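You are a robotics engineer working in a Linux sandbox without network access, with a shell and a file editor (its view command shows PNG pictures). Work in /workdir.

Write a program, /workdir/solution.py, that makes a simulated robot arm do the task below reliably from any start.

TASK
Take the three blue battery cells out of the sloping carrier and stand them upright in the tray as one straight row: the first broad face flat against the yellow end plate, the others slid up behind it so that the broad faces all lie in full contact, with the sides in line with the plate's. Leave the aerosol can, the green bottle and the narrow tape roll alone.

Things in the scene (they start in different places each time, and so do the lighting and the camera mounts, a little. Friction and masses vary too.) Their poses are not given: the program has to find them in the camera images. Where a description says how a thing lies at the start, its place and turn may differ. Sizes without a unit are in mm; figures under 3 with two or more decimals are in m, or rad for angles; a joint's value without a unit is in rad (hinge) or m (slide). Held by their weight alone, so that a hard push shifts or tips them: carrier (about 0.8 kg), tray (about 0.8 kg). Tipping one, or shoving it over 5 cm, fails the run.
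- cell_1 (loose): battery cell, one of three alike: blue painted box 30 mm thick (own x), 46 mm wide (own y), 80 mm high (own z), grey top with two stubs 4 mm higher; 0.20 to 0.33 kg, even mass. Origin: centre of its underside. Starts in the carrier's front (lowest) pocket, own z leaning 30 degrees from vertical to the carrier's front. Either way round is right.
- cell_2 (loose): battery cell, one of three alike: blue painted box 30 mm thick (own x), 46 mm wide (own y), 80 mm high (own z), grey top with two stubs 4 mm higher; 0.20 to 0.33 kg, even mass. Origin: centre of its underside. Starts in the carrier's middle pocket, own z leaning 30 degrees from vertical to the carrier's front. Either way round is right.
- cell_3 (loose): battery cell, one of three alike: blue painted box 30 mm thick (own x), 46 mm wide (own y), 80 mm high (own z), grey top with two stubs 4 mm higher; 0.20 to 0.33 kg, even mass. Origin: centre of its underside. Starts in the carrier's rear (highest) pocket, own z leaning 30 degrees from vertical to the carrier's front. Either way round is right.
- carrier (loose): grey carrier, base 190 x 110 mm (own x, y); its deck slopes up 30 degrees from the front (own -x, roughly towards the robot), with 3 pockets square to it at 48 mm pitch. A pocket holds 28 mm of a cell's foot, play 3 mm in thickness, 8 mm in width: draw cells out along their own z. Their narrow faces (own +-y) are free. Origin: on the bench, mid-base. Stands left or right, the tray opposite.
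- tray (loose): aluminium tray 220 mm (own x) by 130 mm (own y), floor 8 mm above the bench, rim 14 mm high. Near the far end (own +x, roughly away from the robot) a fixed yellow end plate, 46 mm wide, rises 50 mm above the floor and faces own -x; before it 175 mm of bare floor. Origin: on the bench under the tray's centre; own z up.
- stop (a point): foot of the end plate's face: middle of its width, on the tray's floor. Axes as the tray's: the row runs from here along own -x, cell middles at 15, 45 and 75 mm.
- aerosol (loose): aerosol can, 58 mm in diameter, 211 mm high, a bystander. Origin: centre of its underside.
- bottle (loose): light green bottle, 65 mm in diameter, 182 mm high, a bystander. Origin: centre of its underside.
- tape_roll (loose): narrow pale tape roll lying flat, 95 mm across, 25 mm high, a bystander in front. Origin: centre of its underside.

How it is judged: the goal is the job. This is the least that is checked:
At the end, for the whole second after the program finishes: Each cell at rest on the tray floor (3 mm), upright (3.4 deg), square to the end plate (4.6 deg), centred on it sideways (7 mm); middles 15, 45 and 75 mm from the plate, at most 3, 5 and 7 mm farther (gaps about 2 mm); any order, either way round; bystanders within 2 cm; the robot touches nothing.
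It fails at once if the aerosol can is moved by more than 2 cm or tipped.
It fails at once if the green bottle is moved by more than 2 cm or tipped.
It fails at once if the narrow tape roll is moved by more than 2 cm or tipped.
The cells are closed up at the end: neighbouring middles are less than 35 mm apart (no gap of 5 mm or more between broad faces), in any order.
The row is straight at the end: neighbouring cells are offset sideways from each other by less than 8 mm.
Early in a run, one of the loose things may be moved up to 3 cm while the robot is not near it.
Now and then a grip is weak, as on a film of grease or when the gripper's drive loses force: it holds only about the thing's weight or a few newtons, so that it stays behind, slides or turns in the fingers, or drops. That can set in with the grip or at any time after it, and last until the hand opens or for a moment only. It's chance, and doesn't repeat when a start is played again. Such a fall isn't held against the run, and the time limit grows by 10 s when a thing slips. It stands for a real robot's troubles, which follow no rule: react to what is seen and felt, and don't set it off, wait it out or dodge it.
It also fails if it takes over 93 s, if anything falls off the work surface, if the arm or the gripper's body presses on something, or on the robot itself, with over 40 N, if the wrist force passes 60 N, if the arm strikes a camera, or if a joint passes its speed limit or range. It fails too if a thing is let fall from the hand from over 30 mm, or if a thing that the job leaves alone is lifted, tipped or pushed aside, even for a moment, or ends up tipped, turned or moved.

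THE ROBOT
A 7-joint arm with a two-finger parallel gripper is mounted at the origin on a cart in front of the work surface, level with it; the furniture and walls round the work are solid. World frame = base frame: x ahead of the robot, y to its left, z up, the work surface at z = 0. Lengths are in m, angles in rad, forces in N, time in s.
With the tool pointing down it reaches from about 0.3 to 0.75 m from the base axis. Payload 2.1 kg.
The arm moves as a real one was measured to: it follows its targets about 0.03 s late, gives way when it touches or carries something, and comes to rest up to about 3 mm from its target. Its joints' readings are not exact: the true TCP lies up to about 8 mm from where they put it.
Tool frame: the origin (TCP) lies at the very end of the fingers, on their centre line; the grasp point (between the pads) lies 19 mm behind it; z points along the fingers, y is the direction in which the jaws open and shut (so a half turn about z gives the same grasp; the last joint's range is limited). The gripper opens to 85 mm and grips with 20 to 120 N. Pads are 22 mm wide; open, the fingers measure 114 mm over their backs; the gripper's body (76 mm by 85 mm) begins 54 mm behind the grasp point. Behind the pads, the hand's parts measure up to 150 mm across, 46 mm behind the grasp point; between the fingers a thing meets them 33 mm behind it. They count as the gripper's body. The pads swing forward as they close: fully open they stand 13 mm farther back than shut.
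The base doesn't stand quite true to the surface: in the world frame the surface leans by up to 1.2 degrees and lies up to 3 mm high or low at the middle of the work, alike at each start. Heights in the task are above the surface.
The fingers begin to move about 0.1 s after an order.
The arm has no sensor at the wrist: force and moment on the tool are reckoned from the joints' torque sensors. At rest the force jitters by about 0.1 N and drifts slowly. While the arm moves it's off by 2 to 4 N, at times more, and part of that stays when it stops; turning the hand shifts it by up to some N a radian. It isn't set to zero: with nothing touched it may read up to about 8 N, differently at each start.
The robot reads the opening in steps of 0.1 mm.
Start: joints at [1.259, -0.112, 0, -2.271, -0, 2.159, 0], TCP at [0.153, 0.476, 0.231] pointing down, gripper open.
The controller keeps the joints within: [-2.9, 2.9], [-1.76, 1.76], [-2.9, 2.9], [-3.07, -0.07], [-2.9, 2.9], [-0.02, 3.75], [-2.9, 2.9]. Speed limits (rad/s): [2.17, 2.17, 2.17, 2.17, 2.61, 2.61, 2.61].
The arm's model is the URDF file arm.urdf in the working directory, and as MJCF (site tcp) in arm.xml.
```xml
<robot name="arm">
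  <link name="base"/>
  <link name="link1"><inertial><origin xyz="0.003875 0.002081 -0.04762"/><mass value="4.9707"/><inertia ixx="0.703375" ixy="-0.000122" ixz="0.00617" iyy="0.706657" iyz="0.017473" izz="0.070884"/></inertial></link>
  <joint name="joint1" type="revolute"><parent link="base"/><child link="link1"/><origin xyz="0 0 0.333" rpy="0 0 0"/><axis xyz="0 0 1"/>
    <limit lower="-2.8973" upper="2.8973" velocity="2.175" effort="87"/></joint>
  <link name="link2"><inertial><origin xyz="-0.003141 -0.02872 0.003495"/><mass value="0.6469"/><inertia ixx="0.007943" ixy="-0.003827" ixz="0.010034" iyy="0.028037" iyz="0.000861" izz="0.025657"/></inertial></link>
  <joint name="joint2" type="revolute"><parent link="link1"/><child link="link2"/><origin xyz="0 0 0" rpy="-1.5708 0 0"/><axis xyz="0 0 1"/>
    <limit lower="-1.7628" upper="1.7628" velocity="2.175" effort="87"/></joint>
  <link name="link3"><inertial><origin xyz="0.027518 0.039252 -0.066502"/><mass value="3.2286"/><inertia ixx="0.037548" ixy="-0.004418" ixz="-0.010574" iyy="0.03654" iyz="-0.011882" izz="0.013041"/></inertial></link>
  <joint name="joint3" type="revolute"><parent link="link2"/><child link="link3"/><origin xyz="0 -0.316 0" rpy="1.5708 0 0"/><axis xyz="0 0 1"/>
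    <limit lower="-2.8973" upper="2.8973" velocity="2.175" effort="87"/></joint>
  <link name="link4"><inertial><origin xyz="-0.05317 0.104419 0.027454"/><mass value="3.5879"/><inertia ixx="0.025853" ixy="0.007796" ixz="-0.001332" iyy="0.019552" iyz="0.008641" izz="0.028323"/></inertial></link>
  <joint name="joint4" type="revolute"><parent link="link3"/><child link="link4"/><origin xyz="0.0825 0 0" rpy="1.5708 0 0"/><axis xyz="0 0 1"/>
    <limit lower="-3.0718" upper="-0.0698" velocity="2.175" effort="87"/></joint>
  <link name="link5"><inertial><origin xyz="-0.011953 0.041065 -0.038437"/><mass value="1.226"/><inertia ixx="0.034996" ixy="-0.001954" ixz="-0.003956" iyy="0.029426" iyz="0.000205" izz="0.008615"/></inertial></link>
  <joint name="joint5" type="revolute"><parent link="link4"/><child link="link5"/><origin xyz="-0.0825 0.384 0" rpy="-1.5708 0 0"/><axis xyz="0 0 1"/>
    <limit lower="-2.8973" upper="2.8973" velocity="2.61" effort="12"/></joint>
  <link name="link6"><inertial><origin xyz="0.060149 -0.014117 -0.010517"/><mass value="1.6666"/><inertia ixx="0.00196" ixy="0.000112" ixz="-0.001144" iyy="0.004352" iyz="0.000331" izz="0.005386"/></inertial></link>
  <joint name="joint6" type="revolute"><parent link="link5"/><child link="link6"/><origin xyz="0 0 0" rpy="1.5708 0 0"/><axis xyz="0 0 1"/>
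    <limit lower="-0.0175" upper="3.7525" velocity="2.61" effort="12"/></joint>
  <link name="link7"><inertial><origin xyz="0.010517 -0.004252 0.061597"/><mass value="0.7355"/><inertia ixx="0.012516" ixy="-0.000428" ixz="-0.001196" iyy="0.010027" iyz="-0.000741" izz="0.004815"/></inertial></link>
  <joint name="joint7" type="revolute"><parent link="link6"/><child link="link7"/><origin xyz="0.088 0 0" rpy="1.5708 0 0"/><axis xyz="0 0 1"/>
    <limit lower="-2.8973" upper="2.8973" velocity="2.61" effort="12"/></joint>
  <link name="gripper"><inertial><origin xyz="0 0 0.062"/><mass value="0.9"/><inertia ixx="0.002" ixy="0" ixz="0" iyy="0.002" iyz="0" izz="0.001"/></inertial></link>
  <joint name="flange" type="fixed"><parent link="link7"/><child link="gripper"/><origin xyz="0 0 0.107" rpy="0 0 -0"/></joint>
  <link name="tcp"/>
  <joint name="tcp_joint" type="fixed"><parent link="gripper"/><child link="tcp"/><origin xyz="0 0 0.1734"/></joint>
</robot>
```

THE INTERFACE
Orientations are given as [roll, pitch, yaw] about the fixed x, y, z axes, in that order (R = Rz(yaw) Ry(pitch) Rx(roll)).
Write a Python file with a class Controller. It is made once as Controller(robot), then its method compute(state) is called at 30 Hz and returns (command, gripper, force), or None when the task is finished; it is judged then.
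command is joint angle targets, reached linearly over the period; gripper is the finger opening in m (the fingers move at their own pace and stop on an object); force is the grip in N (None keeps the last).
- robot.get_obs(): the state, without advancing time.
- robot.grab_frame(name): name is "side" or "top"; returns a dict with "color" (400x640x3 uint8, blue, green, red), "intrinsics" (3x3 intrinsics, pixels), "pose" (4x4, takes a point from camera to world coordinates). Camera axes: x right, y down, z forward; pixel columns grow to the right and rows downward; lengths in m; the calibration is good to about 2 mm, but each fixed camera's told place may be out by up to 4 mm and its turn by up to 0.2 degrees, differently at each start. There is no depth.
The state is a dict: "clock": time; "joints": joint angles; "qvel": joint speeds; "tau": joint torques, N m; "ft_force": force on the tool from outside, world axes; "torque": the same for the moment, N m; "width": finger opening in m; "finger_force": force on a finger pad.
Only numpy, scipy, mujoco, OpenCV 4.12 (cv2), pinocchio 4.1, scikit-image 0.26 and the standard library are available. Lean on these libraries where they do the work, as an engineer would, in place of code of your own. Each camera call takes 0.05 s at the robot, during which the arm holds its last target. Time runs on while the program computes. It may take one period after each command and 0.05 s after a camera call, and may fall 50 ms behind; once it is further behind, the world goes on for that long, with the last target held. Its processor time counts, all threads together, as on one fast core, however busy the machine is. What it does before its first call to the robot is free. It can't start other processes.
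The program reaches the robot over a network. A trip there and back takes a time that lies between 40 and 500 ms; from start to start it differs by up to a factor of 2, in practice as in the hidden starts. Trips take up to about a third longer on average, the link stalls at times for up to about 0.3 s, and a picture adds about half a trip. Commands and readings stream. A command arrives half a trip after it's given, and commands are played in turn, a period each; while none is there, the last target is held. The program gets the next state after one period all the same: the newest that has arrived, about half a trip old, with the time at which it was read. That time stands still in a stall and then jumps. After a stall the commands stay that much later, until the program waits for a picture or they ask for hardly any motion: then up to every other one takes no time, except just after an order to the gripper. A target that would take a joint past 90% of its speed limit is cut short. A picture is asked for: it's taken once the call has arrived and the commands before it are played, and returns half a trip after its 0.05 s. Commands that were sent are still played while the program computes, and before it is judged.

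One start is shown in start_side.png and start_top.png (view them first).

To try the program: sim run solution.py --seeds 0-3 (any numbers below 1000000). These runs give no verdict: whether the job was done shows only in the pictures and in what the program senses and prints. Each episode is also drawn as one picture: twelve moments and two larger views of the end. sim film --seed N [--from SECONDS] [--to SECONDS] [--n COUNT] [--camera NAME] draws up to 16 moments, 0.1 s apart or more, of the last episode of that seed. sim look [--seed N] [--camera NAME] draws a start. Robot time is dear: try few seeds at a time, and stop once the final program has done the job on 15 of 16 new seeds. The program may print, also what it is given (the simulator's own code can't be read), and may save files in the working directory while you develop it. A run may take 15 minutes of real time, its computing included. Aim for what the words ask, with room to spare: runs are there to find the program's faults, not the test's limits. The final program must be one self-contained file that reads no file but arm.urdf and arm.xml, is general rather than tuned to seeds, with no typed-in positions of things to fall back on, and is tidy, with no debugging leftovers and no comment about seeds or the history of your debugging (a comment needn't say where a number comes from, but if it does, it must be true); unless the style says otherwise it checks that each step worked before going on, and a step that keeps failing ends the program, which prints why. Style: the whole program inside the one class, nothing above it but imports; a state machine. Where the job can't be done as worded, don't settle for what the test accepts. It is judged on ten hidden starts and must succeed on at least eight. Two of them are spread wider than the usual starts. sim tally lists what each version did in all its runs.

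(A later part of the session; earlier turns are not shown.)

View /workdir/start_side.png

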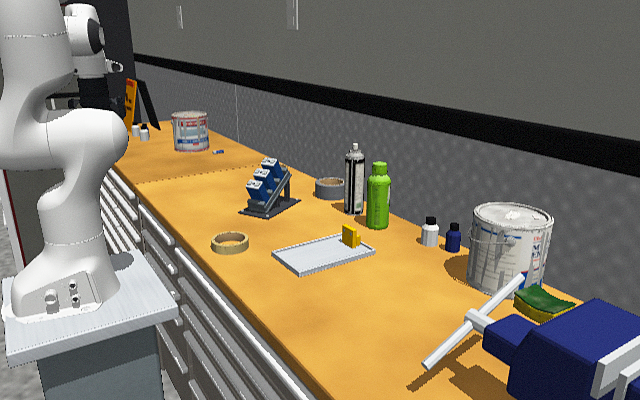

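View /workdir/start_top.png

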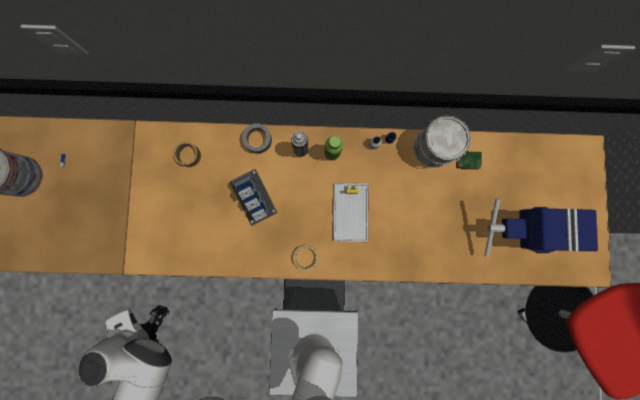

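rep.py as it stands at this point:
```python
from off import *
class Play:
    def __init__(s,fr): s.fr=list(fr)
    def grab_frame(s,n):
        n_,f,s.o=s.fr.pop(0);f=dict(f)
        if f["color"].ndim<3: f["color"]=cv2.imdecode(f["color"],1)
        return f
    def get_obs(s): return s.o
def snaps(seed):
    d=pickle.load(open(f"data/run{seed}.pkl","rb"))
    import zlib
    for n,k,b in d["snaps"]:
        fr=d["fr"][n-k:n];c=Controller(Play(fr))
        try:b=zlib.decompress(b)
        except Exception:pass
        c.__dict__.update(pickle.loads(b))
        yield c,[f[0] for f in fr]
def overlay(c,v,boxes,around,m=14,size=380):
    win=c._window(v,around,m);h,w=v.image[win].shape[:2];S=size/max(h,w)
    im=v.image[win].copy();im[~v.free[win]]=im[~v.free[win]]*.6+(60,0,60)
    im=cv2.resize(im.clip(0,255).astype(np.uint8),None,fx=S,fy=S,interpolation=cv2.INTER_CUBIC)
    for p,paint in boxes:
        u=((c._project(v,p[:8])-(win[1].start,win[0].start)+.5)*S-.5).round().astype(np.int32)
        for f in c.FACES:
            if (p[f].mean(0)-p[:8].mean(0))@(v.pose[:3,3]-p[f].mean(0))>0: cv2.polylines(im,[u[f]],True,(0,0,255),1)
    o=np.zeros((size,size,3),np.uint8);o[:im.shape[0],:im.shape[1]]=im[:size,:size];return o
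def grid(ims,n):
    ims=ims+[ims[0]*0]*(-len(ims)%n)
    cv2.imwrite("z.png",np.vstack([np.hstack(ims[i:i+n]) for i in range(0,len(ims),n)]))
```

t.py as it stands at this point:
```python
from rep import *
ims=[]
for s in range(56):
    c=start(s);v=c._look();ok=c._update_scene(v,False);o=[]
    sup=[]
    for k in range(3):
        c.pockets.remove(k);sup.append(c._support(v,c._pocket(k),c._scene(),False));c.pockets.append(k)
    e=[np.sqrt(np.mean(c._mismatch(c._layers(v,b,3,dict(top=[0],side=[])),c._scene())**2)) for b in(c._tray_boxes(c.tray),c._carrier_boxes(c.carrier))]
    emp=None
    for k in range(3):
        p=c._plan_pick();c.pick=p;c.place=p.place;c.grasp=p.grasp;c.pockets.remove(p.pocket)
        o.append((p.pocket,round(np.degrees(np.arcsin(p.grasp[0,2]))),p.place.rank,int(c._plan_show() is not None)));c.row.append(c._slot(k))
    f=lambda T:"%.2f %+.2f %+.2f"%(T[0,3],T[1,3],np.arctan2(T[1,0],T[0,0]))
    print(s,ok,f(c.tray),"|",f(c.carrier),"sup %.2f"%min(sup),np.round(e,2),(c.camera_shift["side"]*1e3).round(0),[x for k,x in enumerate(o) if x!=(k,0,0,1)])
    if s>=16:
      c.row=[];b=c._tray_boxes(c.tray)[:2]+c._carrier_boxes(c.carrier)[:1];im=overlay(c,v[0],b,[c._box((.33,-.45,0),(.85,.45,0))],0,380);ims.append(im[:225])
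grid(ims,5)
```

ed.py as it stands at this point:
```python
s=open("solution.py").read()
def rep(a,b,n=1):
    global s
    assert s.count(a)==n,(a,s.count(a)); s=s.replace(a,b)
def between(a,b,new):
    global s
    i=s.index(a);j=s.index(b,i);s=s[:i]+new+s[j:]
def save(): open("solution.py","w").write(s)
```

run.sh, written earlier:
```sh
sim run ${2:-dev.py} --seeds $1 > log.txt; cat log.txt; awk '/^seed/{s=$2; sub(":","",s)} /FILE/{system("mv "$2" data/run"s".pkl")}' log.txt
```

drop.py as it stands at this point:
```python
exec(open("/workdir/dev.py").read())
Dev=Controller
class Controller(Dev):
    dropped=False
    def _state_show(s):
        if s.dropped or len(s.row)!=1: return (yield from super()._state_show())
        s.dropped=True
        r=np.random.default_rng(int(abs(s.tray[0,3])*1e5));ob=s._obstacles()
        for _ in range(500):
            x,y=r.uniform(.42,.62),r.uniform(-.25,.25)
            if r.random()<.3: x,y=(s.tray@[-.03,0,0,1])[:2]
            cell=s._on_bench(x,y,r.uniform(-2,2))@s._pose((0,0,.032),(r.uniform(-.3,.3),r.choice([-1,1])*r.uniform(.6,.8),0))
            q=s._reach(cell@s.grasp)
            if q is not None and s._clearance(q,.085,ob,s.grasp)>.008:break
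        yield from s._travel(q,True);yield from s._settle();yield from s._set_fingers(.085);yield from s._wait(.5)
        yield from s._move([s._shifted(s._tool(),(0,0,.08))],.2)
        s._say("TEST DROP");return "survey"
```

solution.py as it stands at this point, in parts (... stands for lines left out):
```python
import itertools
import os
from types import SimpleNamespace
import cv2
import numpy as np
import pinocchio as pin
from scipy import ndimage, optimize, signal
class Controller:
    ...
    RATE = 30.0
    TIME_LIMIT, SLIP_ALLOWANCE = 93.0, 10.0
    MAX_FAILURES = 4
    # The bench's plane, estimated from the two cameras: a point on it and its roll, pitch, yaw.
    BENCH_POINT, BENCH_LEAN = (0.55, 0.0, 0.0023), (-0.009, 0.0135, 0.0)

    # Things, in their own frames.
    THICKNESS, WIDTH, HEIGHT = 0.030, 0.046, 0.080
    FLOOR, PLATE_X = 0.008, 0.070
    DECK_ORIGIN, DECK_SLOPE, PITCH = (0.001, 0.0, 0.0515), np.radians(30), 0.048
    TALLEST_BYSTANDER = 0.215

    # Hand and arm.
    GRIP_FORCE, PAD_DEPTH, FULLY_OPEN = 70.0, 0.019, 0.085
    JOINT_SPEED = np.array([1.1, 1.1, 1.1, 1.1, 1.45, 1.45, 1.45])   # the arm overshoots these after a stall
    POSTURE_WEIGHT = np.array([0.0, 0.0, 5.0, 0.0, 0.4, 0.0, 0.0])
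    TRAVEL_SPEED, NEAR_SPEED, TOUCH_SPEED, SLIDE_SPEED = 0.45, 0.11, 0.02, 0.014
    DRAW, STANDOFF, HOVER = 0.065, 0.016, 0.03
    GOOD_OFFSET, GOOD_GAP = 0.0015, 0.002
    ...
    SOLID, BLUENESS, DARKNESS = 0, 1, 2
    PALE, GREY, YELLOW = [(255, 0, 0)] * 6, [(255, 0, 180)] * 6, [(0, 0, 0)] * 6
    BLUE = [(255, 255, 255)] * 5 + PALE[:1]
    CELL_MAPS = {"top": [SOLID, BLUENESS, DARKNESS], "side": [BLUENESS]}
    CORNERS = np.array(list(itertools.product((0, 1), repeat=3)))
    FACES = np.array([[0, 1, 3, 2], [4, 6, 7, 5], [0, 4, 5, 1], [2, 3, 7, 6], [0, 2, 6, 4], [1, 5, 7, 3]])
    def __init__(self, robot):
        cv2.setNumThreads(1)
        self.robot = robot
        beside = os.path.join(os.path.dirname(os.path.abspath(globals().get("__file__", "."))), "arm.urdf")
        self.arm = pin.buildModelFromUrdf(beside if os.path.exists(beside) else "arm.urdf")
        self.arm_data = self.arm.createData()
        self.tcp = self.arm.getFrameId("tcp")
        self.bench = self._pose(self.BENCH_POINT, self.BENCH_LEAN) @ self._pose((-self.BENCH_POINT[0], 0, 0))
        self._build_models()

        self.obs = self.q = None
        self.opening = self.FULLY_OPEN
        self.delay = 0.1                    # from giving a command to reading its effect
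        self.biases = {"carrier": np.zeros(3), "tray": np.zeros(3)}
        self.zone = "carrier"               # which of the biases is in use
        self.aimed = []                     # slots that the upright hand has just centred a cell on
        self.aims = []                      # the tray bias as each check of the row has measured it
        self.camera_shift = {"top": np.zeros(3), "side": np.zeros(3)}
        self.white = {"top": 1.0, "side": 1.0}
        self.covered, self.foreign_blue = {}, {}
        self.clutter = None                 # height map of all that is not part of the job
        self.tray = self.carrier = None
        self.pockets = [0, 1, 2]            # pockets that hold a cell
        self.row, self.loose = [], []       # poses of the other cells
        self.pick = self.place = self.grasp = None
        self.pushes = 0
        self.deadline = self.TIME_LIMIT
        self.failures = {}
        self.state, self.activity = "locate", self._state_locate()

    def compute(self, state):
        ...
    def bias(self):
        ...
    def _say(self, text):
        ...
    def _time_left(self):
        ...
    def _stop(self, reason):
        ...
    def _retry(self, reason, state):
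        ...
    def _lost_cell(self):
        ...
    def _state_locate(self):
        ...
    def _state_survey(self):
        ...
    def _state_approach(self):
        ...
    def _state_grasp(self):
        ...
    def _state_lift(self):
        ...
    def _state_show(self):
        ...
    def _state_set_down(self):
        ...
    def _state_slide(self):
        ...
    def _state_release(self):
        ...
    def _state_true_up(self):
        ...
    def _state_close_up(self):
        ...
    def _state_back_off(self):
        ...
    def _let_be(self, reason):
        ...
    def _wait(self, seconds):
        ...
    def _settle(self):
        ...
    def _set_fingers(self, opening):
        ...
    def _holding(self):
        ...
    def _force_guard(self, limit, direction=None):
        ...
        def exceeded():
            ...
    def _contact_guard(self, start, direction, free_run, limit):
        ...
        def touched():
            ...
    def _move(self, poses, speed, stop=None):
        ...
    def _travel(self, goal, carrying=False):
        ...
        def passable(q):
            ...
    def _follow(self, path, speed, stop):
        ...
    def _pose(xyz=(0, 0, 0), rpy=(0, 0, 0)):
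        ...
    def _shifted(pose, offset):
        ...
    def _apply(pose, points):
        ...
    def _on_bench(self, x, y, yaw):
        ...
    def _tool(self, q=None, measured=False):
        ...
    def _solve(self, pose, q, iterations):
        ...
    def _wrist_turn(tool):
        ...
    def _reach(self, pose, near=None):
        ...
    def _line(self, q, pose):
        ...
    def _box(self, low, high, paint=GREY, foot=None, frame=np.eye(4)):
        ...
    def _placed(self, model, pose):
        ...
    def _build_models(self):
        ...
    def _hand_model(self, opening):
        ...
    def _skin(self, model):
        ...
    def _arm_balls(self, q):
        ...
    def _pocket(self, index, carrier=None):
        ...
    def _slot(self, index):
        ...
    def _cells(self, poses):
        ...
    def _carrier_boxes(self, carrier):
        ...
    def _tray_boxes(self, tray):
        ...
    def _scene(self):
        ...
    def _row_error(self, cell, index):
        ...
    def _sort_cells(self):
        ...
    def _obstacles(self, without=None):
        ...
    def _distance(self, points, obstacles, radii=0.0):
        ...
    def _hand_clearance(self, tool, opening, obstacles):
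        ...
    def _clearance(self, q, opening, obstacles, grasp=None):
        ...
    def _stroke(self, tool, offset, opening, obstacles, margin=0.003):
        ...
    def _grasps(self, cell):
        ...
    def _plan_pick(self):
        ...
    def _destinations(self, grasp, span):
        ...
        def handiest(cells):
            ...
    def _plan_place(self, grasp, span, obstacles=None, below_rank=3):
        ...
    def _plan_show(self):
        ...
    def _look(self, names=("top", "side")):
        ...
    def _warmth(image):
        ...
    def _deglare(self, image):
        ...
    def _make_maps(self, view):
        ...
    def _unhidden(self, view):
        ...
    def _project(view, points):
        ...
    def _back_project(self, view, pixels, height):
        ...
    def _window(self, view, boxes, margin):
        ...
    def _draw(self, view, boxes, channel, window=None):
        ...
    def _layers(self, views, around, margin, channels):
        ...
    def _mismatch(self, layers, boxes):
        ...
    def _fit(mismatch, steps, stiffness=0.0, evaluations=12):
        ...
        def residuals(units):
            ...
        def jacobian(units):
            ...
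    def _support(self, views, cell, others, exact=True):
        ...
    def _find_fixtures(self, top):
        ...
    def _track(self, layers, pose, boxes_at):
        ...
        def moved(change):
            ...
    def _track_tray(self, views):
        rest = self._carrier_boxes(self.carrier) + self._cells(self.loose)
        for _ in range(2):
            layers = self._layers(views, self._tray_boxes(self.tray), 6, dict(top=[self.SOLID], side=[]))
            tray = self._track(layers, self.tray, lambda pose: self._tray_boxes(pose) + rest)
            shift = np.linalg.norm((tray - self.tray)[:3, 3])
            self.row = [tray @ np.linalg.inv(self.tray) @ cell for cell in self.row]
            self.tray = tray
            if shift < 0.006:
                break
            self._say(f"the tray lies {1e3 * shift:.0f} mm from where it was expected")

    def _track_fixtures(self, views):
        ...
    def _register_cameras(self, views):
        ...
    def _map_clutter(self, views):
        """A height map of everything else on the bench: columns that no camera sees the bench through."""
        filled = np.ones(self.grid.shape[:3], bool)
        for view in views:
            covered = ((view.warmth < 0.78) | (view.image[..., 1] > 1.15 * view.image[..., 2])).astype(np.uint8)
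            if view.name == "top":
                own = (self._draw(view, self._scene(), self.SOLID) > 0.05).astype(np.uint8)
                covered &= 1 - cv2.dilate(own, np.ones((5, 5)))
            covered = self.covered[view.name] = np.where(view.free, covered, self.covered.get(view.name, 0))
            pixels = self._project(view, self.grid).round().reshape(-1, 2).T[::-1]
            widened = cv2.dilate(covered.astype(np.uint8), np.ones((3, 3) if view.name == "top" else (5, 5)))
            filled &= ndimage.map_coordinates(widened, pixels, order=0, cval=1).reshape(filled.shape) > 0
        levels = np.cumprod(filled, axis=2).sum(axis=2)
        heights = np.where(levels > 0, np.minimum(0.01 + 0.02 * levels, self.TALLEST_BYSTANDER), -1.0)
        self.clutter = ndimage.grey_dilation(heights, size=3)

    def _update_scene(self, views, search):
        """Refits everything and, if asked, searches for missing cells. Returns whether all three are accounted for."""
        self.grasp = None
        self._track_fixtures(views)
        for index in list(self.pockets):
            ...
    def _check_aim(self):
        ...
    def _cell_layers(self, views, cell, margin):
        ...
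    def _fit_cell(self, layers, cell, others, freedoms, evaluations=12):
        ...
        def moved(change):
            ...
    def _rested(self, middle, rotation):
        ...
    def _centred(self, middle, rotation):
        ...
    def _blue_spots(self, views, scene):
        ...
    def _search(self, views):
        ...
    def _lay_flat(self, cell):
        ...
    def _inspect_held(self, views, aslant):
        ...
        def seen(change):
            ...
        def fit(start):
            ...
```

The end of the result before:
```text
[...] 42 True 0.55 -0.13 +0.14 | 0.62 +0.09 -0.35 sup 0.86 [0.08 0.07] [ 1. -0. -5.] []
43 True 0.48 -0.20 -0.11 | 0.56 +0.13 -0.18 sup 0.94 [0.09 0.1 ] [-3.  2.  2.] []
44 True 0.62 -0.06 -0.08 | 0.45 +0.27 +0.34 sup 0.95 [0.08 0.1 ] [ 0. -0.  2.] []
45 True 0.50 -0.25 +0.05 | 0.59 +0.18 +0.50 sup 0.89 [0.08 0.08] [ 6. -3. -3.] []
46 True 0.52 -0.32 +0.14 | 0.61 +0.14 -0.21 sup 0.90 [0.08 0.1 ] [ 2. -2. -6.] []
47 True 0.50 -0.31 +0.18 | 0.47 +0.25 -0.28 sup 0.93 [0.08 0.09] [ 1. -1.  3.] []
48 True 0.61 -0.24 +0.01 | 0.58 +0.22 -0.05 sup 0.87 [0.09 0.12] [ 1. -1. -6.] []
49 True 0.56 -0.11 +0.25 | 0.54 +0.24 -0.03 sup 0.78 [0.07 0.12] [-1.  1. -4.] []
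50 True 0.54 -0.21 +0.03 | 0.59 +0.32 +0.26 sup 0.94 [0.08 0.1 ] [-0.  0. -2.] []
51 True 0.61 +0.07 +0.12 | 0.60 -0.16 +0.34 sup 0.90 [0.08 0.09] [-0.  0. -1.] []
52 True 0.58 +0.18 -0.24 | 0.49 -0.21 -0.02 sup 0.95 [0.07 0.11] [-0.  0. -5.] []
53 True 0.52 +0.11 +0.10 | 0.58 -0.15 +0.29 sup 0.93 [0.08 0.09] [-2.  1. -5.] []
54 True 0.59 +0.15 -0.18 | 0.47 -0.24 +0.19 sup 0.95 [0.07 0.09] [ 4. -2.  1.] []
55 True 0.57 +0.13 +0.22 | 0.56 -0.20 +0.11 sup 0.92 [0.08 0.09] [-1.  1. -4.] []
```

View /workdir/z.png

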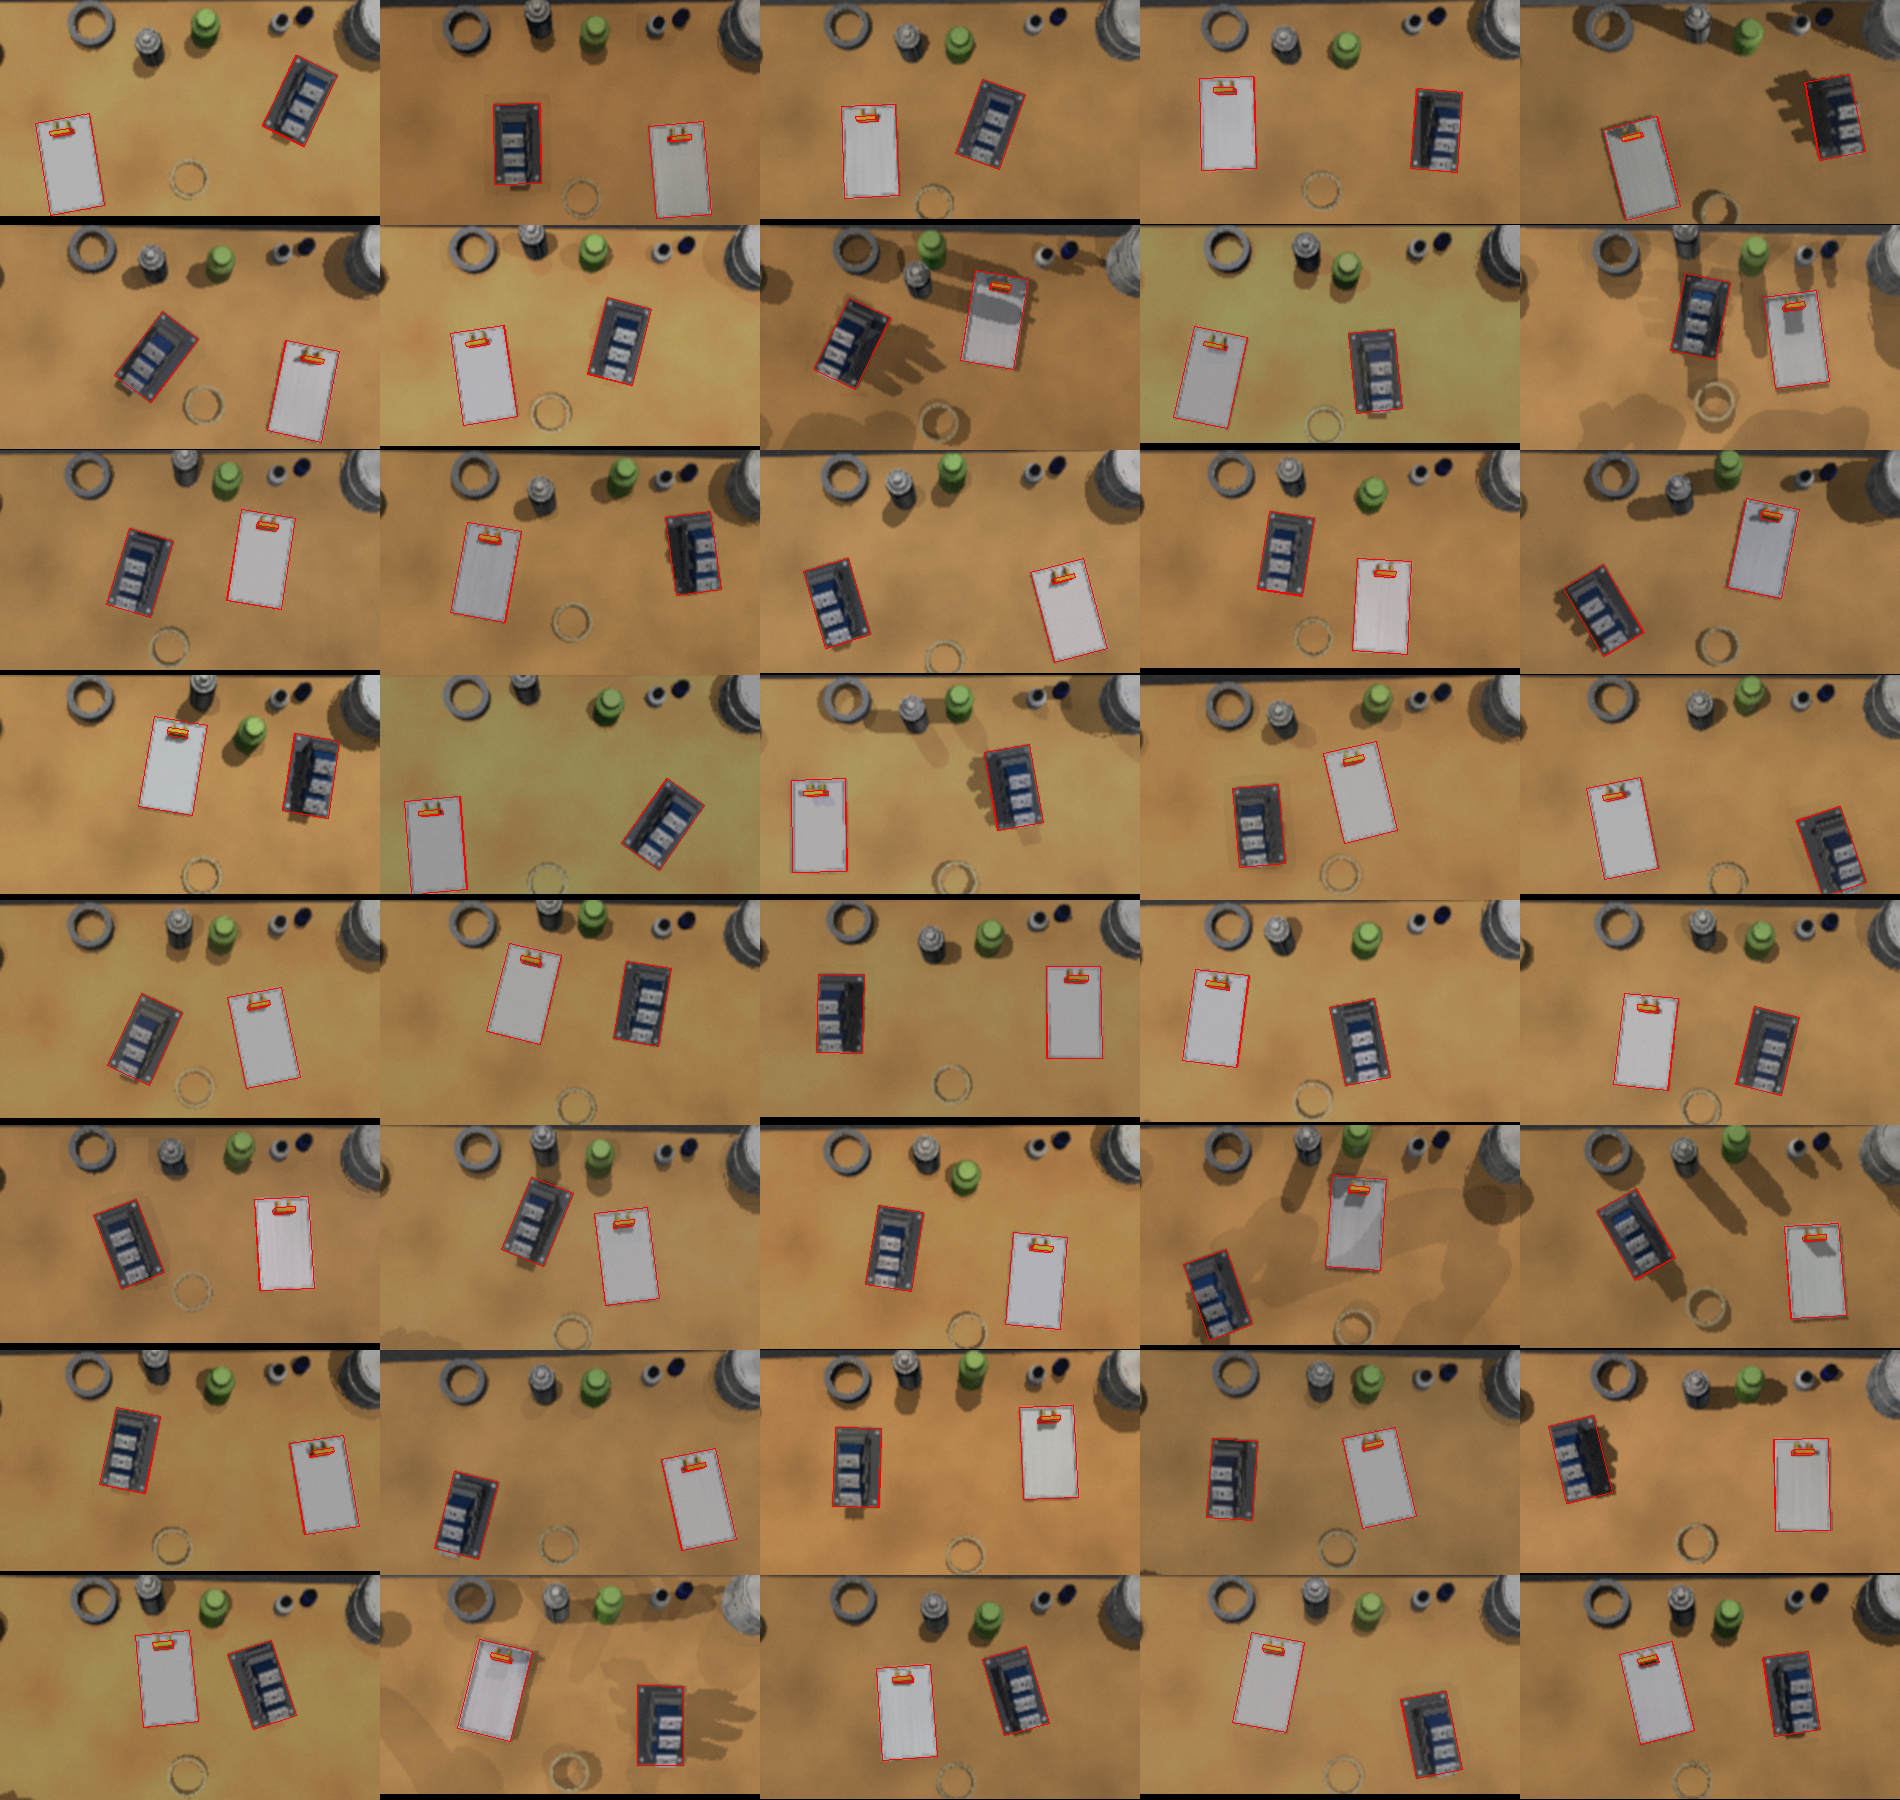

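```bash
cd /workdir; cat > t.py <<'E'
from rep import *
ims=[]
for s in (41,32,23,25,31,42,44,20):
    c=start(s);ims.append(cv2.resize(np.clip(c.clutter[::-1,::-1]*1100+20,0,255).astype(np.uint8),None,fx=4,fy=4,interpolation=0))
grid(ims,4)
c=start(41);cell=c._pocket(0);ob=c._obstacles()
for g,sp in c._grasps(cell)[:14]:
    t=cell@g;q=c._reach(c._shifted(t,.065*cell[:3,2]));print(g[0,2].round(2),g[1,1],round(c._hand_clearance(t,.082,ob),4),q,None if q is None else abs(np.diff(c._line(q,t),axis=0)).max())
E
python t.py
```

View /workdir/z.png

```text
  0.0 s  the tray lies 6 mm from where it was expected
0.0 -1.0 -0.0927 [ 0.4453 -0.0365 -0.0087 -2.681   1.3025  3.1776 -1.2477] 0.147863380644619
0.0 -1.0 -0.0976 [ 0.448  -0.066  -0.0194 -2.7133  1.1949  3.1757 -1.1476] 0.16134938977915492
0.26 -1.0 -0.1147 None None
-0.26 -1.0 0.009 [ 0.2431 -0.0677 -0.0017 -2.65    0.091   2.8255 -0.2142] 0.033436787229843896
0.0 -1.0 -0.0923 [ 0.45   -0.0965 -0.0334 -2.7457  1.077   3.1729 -1.041 ] 0.17683351902662703
0.26 -1.0 -0.1187 None None
-0.26 -1.0 -0.0425 [ 0.2422 -0.087  -0.0021 -2.6523  0.0873  2.8085 -0.2114] 0.033341615509326544
0.0 1.0 -0.0927 [ 0.4455 -0.0365 -0.0088 -2.681   1.3025  3.1776  1.8939] 0.14787621048628563
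-0.5 -1.0 -0.0007 [ 0.2432  0.0318  0.     -2.4201 -0.0085  2.4366 -0.1223] 0.02845833288607169
0.26 -1.0 -0.1144 None None
-0.26 -1.0 -0.0479 [ 0.2411 -0.1062 -0.0022 -2.6543  0.0839  2.7913 -0.2088] 0.03322711089551464
0.0 1.0 -0.0976 [ 0.448  -0.066  -0.0194 -2.7133  1.1949  3.1757  1.994 ] 0.16134778077981737
-0.5 -1.0 0.0021 [ 0.2433  0.0199  0.     -2.4161 -0.0083  2.4207 -0.1224] 0.0283169341256993
-0.26 1.0 0.009 None None
```

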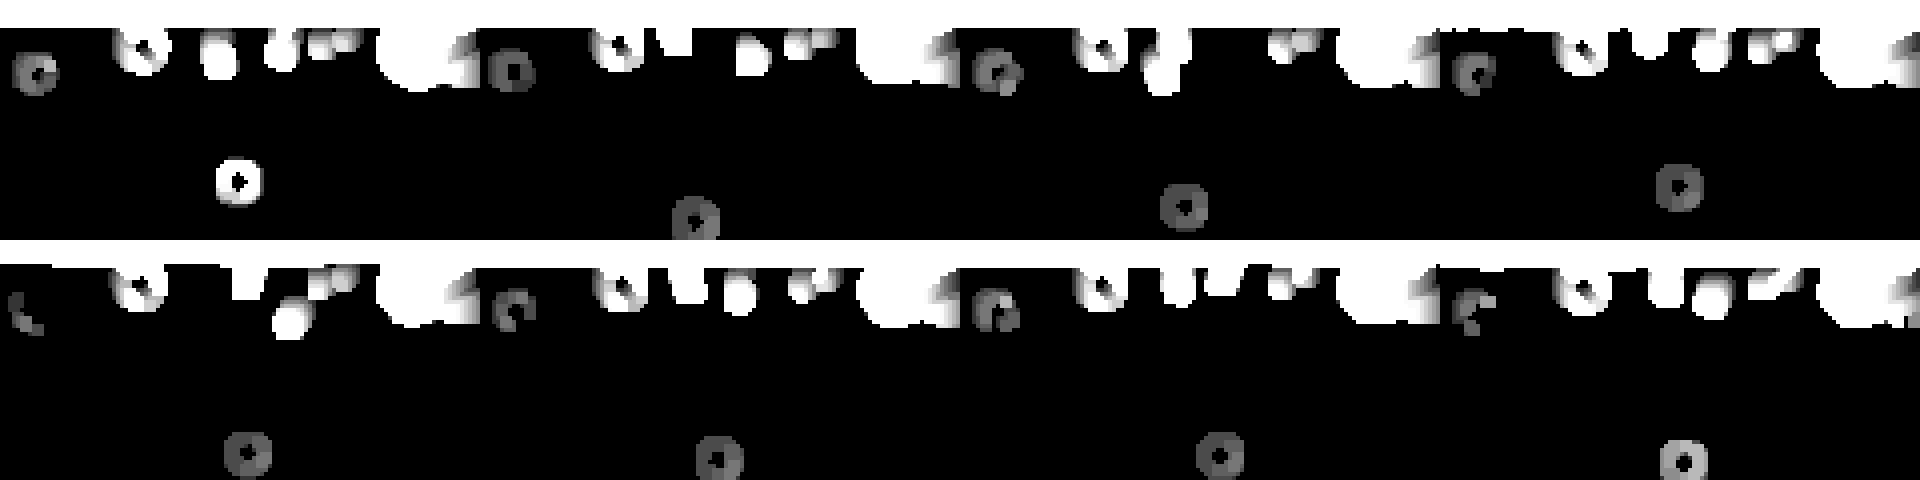

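```bash
cd /workdir; python - <<'E'
from ed import *
rep("TALLEST_BYSTANDER = 0.215","TALLEST_BYSTANDER, TAPE_HEIGHT = 0.215, 0.025")
between("            pixels = self._project(view, self.grid)","        self.clutter =",'''            pixels = self._project(view, self.grid).round().reshape(-1, 2).T[::-1]
            masks = [cv2.dilate(covered.astype(np.uint8), None, iterations=1 if view.name == "top" else 2)]
            if view.name == "top":
                masks.append(cv2.morphologyEx(masks[0], cv2.MORPH_OPEN, np.ones((9, 9))))
            seen, *thick = (ndimage.map_coordinates(mask, pixels, order=0, cval=1).reshape(filled.shape) > 0 for mask in masks)
            filled &= seen
            if thick:
                # Of the things that look thin from above, none is higher than the tape roll.
                limit = np.where(thick[0][..., 0], self.TALLEST_BYSTANDER, self.TAPE_HEIGHT + 0.012)
        levels = np.cumprod(filled, axis=2).sum(axis=2)
        heights = np.where(levels > 0, np.minimum(0.01 + 0.02 * levels, limit), -1.0)
''')
between("        filled = np.ones(self.grid.shape[:3], bool)","        self.clutter =",'''        def on_grid(view, mask):
            pixels = self._project(view, self.grid).round()
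            return ndimage.map_coordinates(mask, [pixels[..., 1], pixels[..., 0]], order=0, cval=1) > 0

        top, side = views
        own = ndimage.binary_dilation(self._draw(top, self._scene(), self.SOLID) > 0.05, np.ones((5, 5)))
        for view, ignored in ((top, own), (side, False)):
            green = view.image[..., 1] > 1.15 * view.image[..., 2]
            covered = ((view.warmth < 0.78) | green) & np.logical_not(ignored)
            self.covered[view.name] = np.where(view.free, covered, self.covered.get(view.name, 0)).astype(np.uint8)
        from_above, from_side = cv2.dilate(self.covered["top"], None), cv2.dilate(self.covered["side"], None, iterations=2)
        levels = np.cumprod(on_grid(top, from_above) & on_grid(side, from_side), axis=2).sum(axis=2)
        # Of the things that look thin from above, none is higher than the tape roll.
        thick = on_grid(top, cv2.morphologyEx(from_above, cv2.MORPH_OPEN, np.ones((9, 9))))[..., 0]
        limit = np.where(thick, self.TALLEST_BYSTANDER, self.TAPE_HEIGHT + 0.012)
        heights = np.where(levels > 0, np.minimum(0.01 + 0.02 * levels, limit), -1.0)
''')
rep("if shift < 0.006:","if shift < 0.008:")
save()
E
cat > t.py <<'E'
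from rep import *
ims=[]
for s in range(16,56):
    c=start(s);ims.append(cv2.resize(np.clip(c.clutter[::-1,::-1]*1100+20,0,255).astype(np.uint8),None,fx=3,fy=3,interpolation=0))
grid(ims,5)
E
python t.py >/dev/null
cat > drop2.py <<'E'
exec(open("/workdir/dev.py").read())
Dev=Controller
class Controller(Dev):
    t0=None;n=0
    def compute(s,st):
        o=super().compute(st)
        if o is None:return o
        if s.t0 is None and s.state=="lift":
            r=np.random.default_rng(int(abs(s.carrier[0,3])*1e3))
            if len(s.row)==r.integers(3): s.t0=st["clock"]+r.uniform(.2,2.6)
        if s.t0 is not None and st["clock"]>s.t0 and s.n<7:
            if s.n==0:print("TEST DROP",s.state,s._tool()[:3,3].round(2))
            s.n+=1;return o[0],.07,o[2]
        return o
E
bash run.sh 8-11 drop2.py | sed 's/inspect [TF].*//' | grep '[a-z]'
```

View /workdir/z.png

```text
seed 8: ran (46.72 s, 1.91 s of it while the program computed)
  peaks (forces smoothed over 0.04 s; joint_speed as a share of its limit): {'wrist_N': 10.95, 'joint_speed': 0.6}
  printed:
       [locate 0.0]   [approach 0.0](cpu 0.52)  2.5 s  the tray lies 16 mm from where it was expected
       [grasp 2.1]   [lift 3.9]   [show 4.6]      
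       [set_down 7.0]      
       [slide 10.8] 13.2 s  cell 1 slid up, no contact felt at +7.0 mm
       [release 13.4]   [approach 14.4] 17.2 s    row 1: -0.0 mm back, -2.7 mm aside
       [grasp 16.9](cpu 0.32)   [lift 18.8]TEST DROP lift [0.49 0.22 0.11]
       [show 19.5] 20.6 s  the cell slipped out of the fingers
       [survey 20.6] 21.9 s    row 1: -0.0 mm back, -2.7 mm aside
     21.9 s    loose cell at [0.253 0.078 0.073], axis [ 0.61  0.63 -0.48]
       [approach 21.6](cpu 0.69)   [grasp 23.6] 25.1 s  fingers at 0.8 mm, 0 N
     26.5 s  no firm grip on the cell
       [survey 26.5] 28.4 s    row 1: -0.0 mm back, -2.7 mm aside
     28.4 s    loose cell at [0.253 0.078 0.073], axis [ 0.61  0.63 -0.48]
       [approach 28.1](cpu 0.36)   [grasp 29.8] 31.3 s  fingers at 0.5 mm, 0 N
     32.8 s  no firm grip on the cell
       [survey 32.8] 34.5 s    row 1: -0.0 mm back, -2.7 mm aside
     34.5 s    loose cell at [0.253 0.078 0.073], axis [ 0.61  0.63 -0.48]
       [approach 34.3](cpu 0.35)   [grasp 36.0] 37.4 s  fingers at 0.8 mm, 0 N
     38.9 s  no firm grip on the cell
       [survey 38.9] 40.9 s    row 1: -0.0 mm back, -2.7 mm aside
     40.9 s    loose cell at [0.253 0.078 0.073], axis [ 0.61  0.63 -0.48]
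       [approach 40.6](cpu 0.33)   [grasp 42.3] 43.8 s  fingers at 0.8 mm, 0 N
     45.2 s  STOPPED: no firm grip on the cell, 4 times
       [stopped 45.2]
    FILE /workdir/data/r1799216802888_2564.pkl
seed 9: ran (69.71 s, 2.76 s of it while the program computed)
  peaks (forces smoothed over 0.04 s; joint_speed as a share of its limit): {'wrist_N': 9.6, 'joint_speed': 0.6}
  printed:
       [locate 0.0]   [approach 0.0](cpu 0.65)  3.6 s  the tray lies 20 mm from where it was expected
       [grasp 3.3]   [lift 5.0]   [show 5.8]TEST DROP show [ 0.43 -0.2   0.13]
      7.2 s  the cell slipped out of the fingers
       [survey 7.2]  8.6 s    loose cell at [ 0.373 -0.183  0.021], axis [-0.69 -0.73  0.02]
       [approach 8.3](cpu 1.22)   [grasp 11.5]   [lift 12.8]   [show 13.4]      
       [set_down 19.3]      
       [slide 21.6] 23.1 s  cell 1 slid up, contact felt at -4.1 mm
       [release 23.3]   [approach 24.2] 28.5 s    row 1: +2.0 mm back, +4.9 mm aside
       [grasp 28.2](cpu 0.31)   [lift 30.0]   [show 30.8]      
       [set_down 33.5]      
       [slide 37.1] 38.9 s  cell 2 slid up, contact felt at -2.2 mm
       [release 39.1]   [approach 40.0] 42.4 s    row 1: +3.0 mm back, +4.2 mm aside
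     42.4 s    row 2: +1.1 mm back, +1.9 mm aside
       [grasp 42.1](cpu 0.42)   [lift 43.9]   [show 44.7]      
       [set_down 47.0]      
       [slide 50.4] 52.2 s  cell 3 slid up, contact felt at -1.4 mm
       [release 52.4]   [survey 53.4] 55.1 s    row 1: +2.7 mm back, +4.1 mm aside
     55.1 s    row 2: -0.6 mm back, +2.4 mm aside
     55.1 s    row 3: +1.8 mm back, +1.4 mm aside
       [true_up 54.9](cpu 0.44) 58.0 s  cell 1 pinched at 45.1 mm
     59.6 s  cell 2 pinched at 45.1 mm
       [close_up 60.9]   [survey 66.0] 68.0 s    row 1: +2.4 mm back, +2.0 mm aside
     68.0 s    row 2: +1.0 mm back, +0.5 mm aside
     68.0 s    row 3: +1.2 mm back, +0.8 mm aside
     68.0 s  DONE: the row is straight and closed
       [done 67.7](cpu 0.37)
    FILE /workdir/data/r1799216839559_2569.pkl
seed 10: ran (90.25 s, 3.59 s of it while the program computed)
  peaks (forces smoothed over 0.04 s; joint_speed as a share of its limit): {'wrist_N': 11.66, 'joint_speed': 0.61}
  printed:
       [locate 0.0]   [approach 0.0](cpu 0.54)   [grasp 2.6]   [lift 4.2]   [show 5.0]  8.6 s  the tray lies 20 mm from where it was expected
       [set_down 8.3]      
       [slide 11.5] 13.5 s  cell 1 slid up, contact felt at +2.0 mm
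       [release 13.7]   [approach 14.7] 17.4 s    row 1: +1.2 mm back, +0.7 mm aside
       [grasp 17.2]   [lift 18.9]   [show 19.6]TEST DROP show [ 0.55 -0.08  0.22]
     22.4 s  the cell slipped out of the fingers
       [survey 22.4] 24.0 s    row 1: +1.4 mm back, +1.3 mm aside
     24.0 s    loose cell at [ 0.556 -0.05   0.018], axis [-0.64  0.76  0.  ]
       [approach 23.7](cpu 1.32)   [grasp 26.2]   [lift 27.6] 29.1 s  the cell is stuck
       [survey 29.1] 30.9 s    row 1: +1.4 mm back, +1.3 mm aside
     30.9 s    loose cell at [ 0.556 -0.05   0.018], axis [-0.64  0.76  0.  ]
       [approach 30.7](cpu 0.43)   [grasp 32.5]   [lift 34.0] 35.4 s  the cell is stuck
       [survey 35.4] 37.3 s    row 1: +1.4 mm back, +1.4 mm aside
     37.3 s    loose cell at [ 0.556 -0.049  0.018], axis [-0.64  0.76  0.  ]
       [approach 37.0](cpu 0.60)   [grasp 38.9]   [lift 40.2]   [set_down 40.8]      
       [release 44.7]   [survey 45.7] 47.9 s    row 1: +1.4 mm back, +1.4 mm aside
     47.9 s    loose cell at [ 0.554 -0.404  0.021], axis [-0.17  0.99 -0.01]
       [approach 47.6](cpu 0.40)   [grasp 50.1]   [lift 51.4]   [show 52.0]      
       [set_down 55.0]      
       [slide 57.5] 59.5 s  cell 2 slid up, contact felt at +1.0 mm
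       [release 59.7]   [approach 60.7] 63.6 s    row 1: +0.9 mm back, +1.9 mm aside
     63.6 s    row 2: +0.4 mm back, -0.2 mm aside
       [grasp 63.4]   [lift 65.1]   [show 65.9]      
       [set_down 68.7]      
       [slide 72.3] 74.4 s  cell 3 slid up, contact felt at +3.4 mm
       [release 74.6]   [survey 75.5] 77.3 s    row 1: +0.8 mm back, +1.8 mm aside
     77.3 s    row 2: +0.5 mm back, +0.1 mm aside
     77.3 s    row 3: +0.8 mm back, -0.4 mm aside
       [true_up 77.1](cpu 0.41) 80.2 s  cell 1 pinched at 45.1 mm
       [close_up 81.5]   [survey 86.4] 88.3 s    row 1: +1.0 mm back, -0.5 mm aside
     88.3 s    row 2: +1.6 mm back, +0.9 mm aside
     88.3 s    row 3: -0.3 mm back, -0.4 mm aside
     88.3 s  DONE: the row is straight and closed
       [done 88.1](cpu 0.44)
    FILE /workdir/data/r1799216862677_2568.pkl
seed 11: ran (18.86 s, 5.3 s of it while the program computed)
  peaks (forces smoothed over 0.04 s; joint_speed as a share of its limit): {'wrist_N': 8.66, 'joint_speed': 0.58}
  printed:
       [locate 0.0]   [approach 0.0](cpu 0.66)   [grasp 2.5]   [lift 4.2]   [show 5.0]TEST DROP show [0.4  0.13 0.27]
      7.1 s  the cell slipped out of the fingers
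       [survey 7.1]  8.2 s  the tray lies 27 mm from where it was expected
      8.2 s  a cell is not in sight
    (cpu 1.98) 10.9 s  a cell is not in sight
    (cpu 1.99) 13.5 s  a cell is not in sight
    (cpu 1.35) 16.1 s  STOPPED: a cell is not in sight, 4 times
       [stopped 15.8](cpu 2.12)
    FILE /workdir/data/r1799216771603_2567.pkl
seed 8 drawn, picture: /workdir/pics/film_76_8.png
seed 9 drawn, picture: /workdir/pics/film_76_9.png
seed 10 drawn, picture: /workdir/pics/film_76_10.png
seed 11 drawn, picture: /workdir/pics/film_76_11.png
4 run
```

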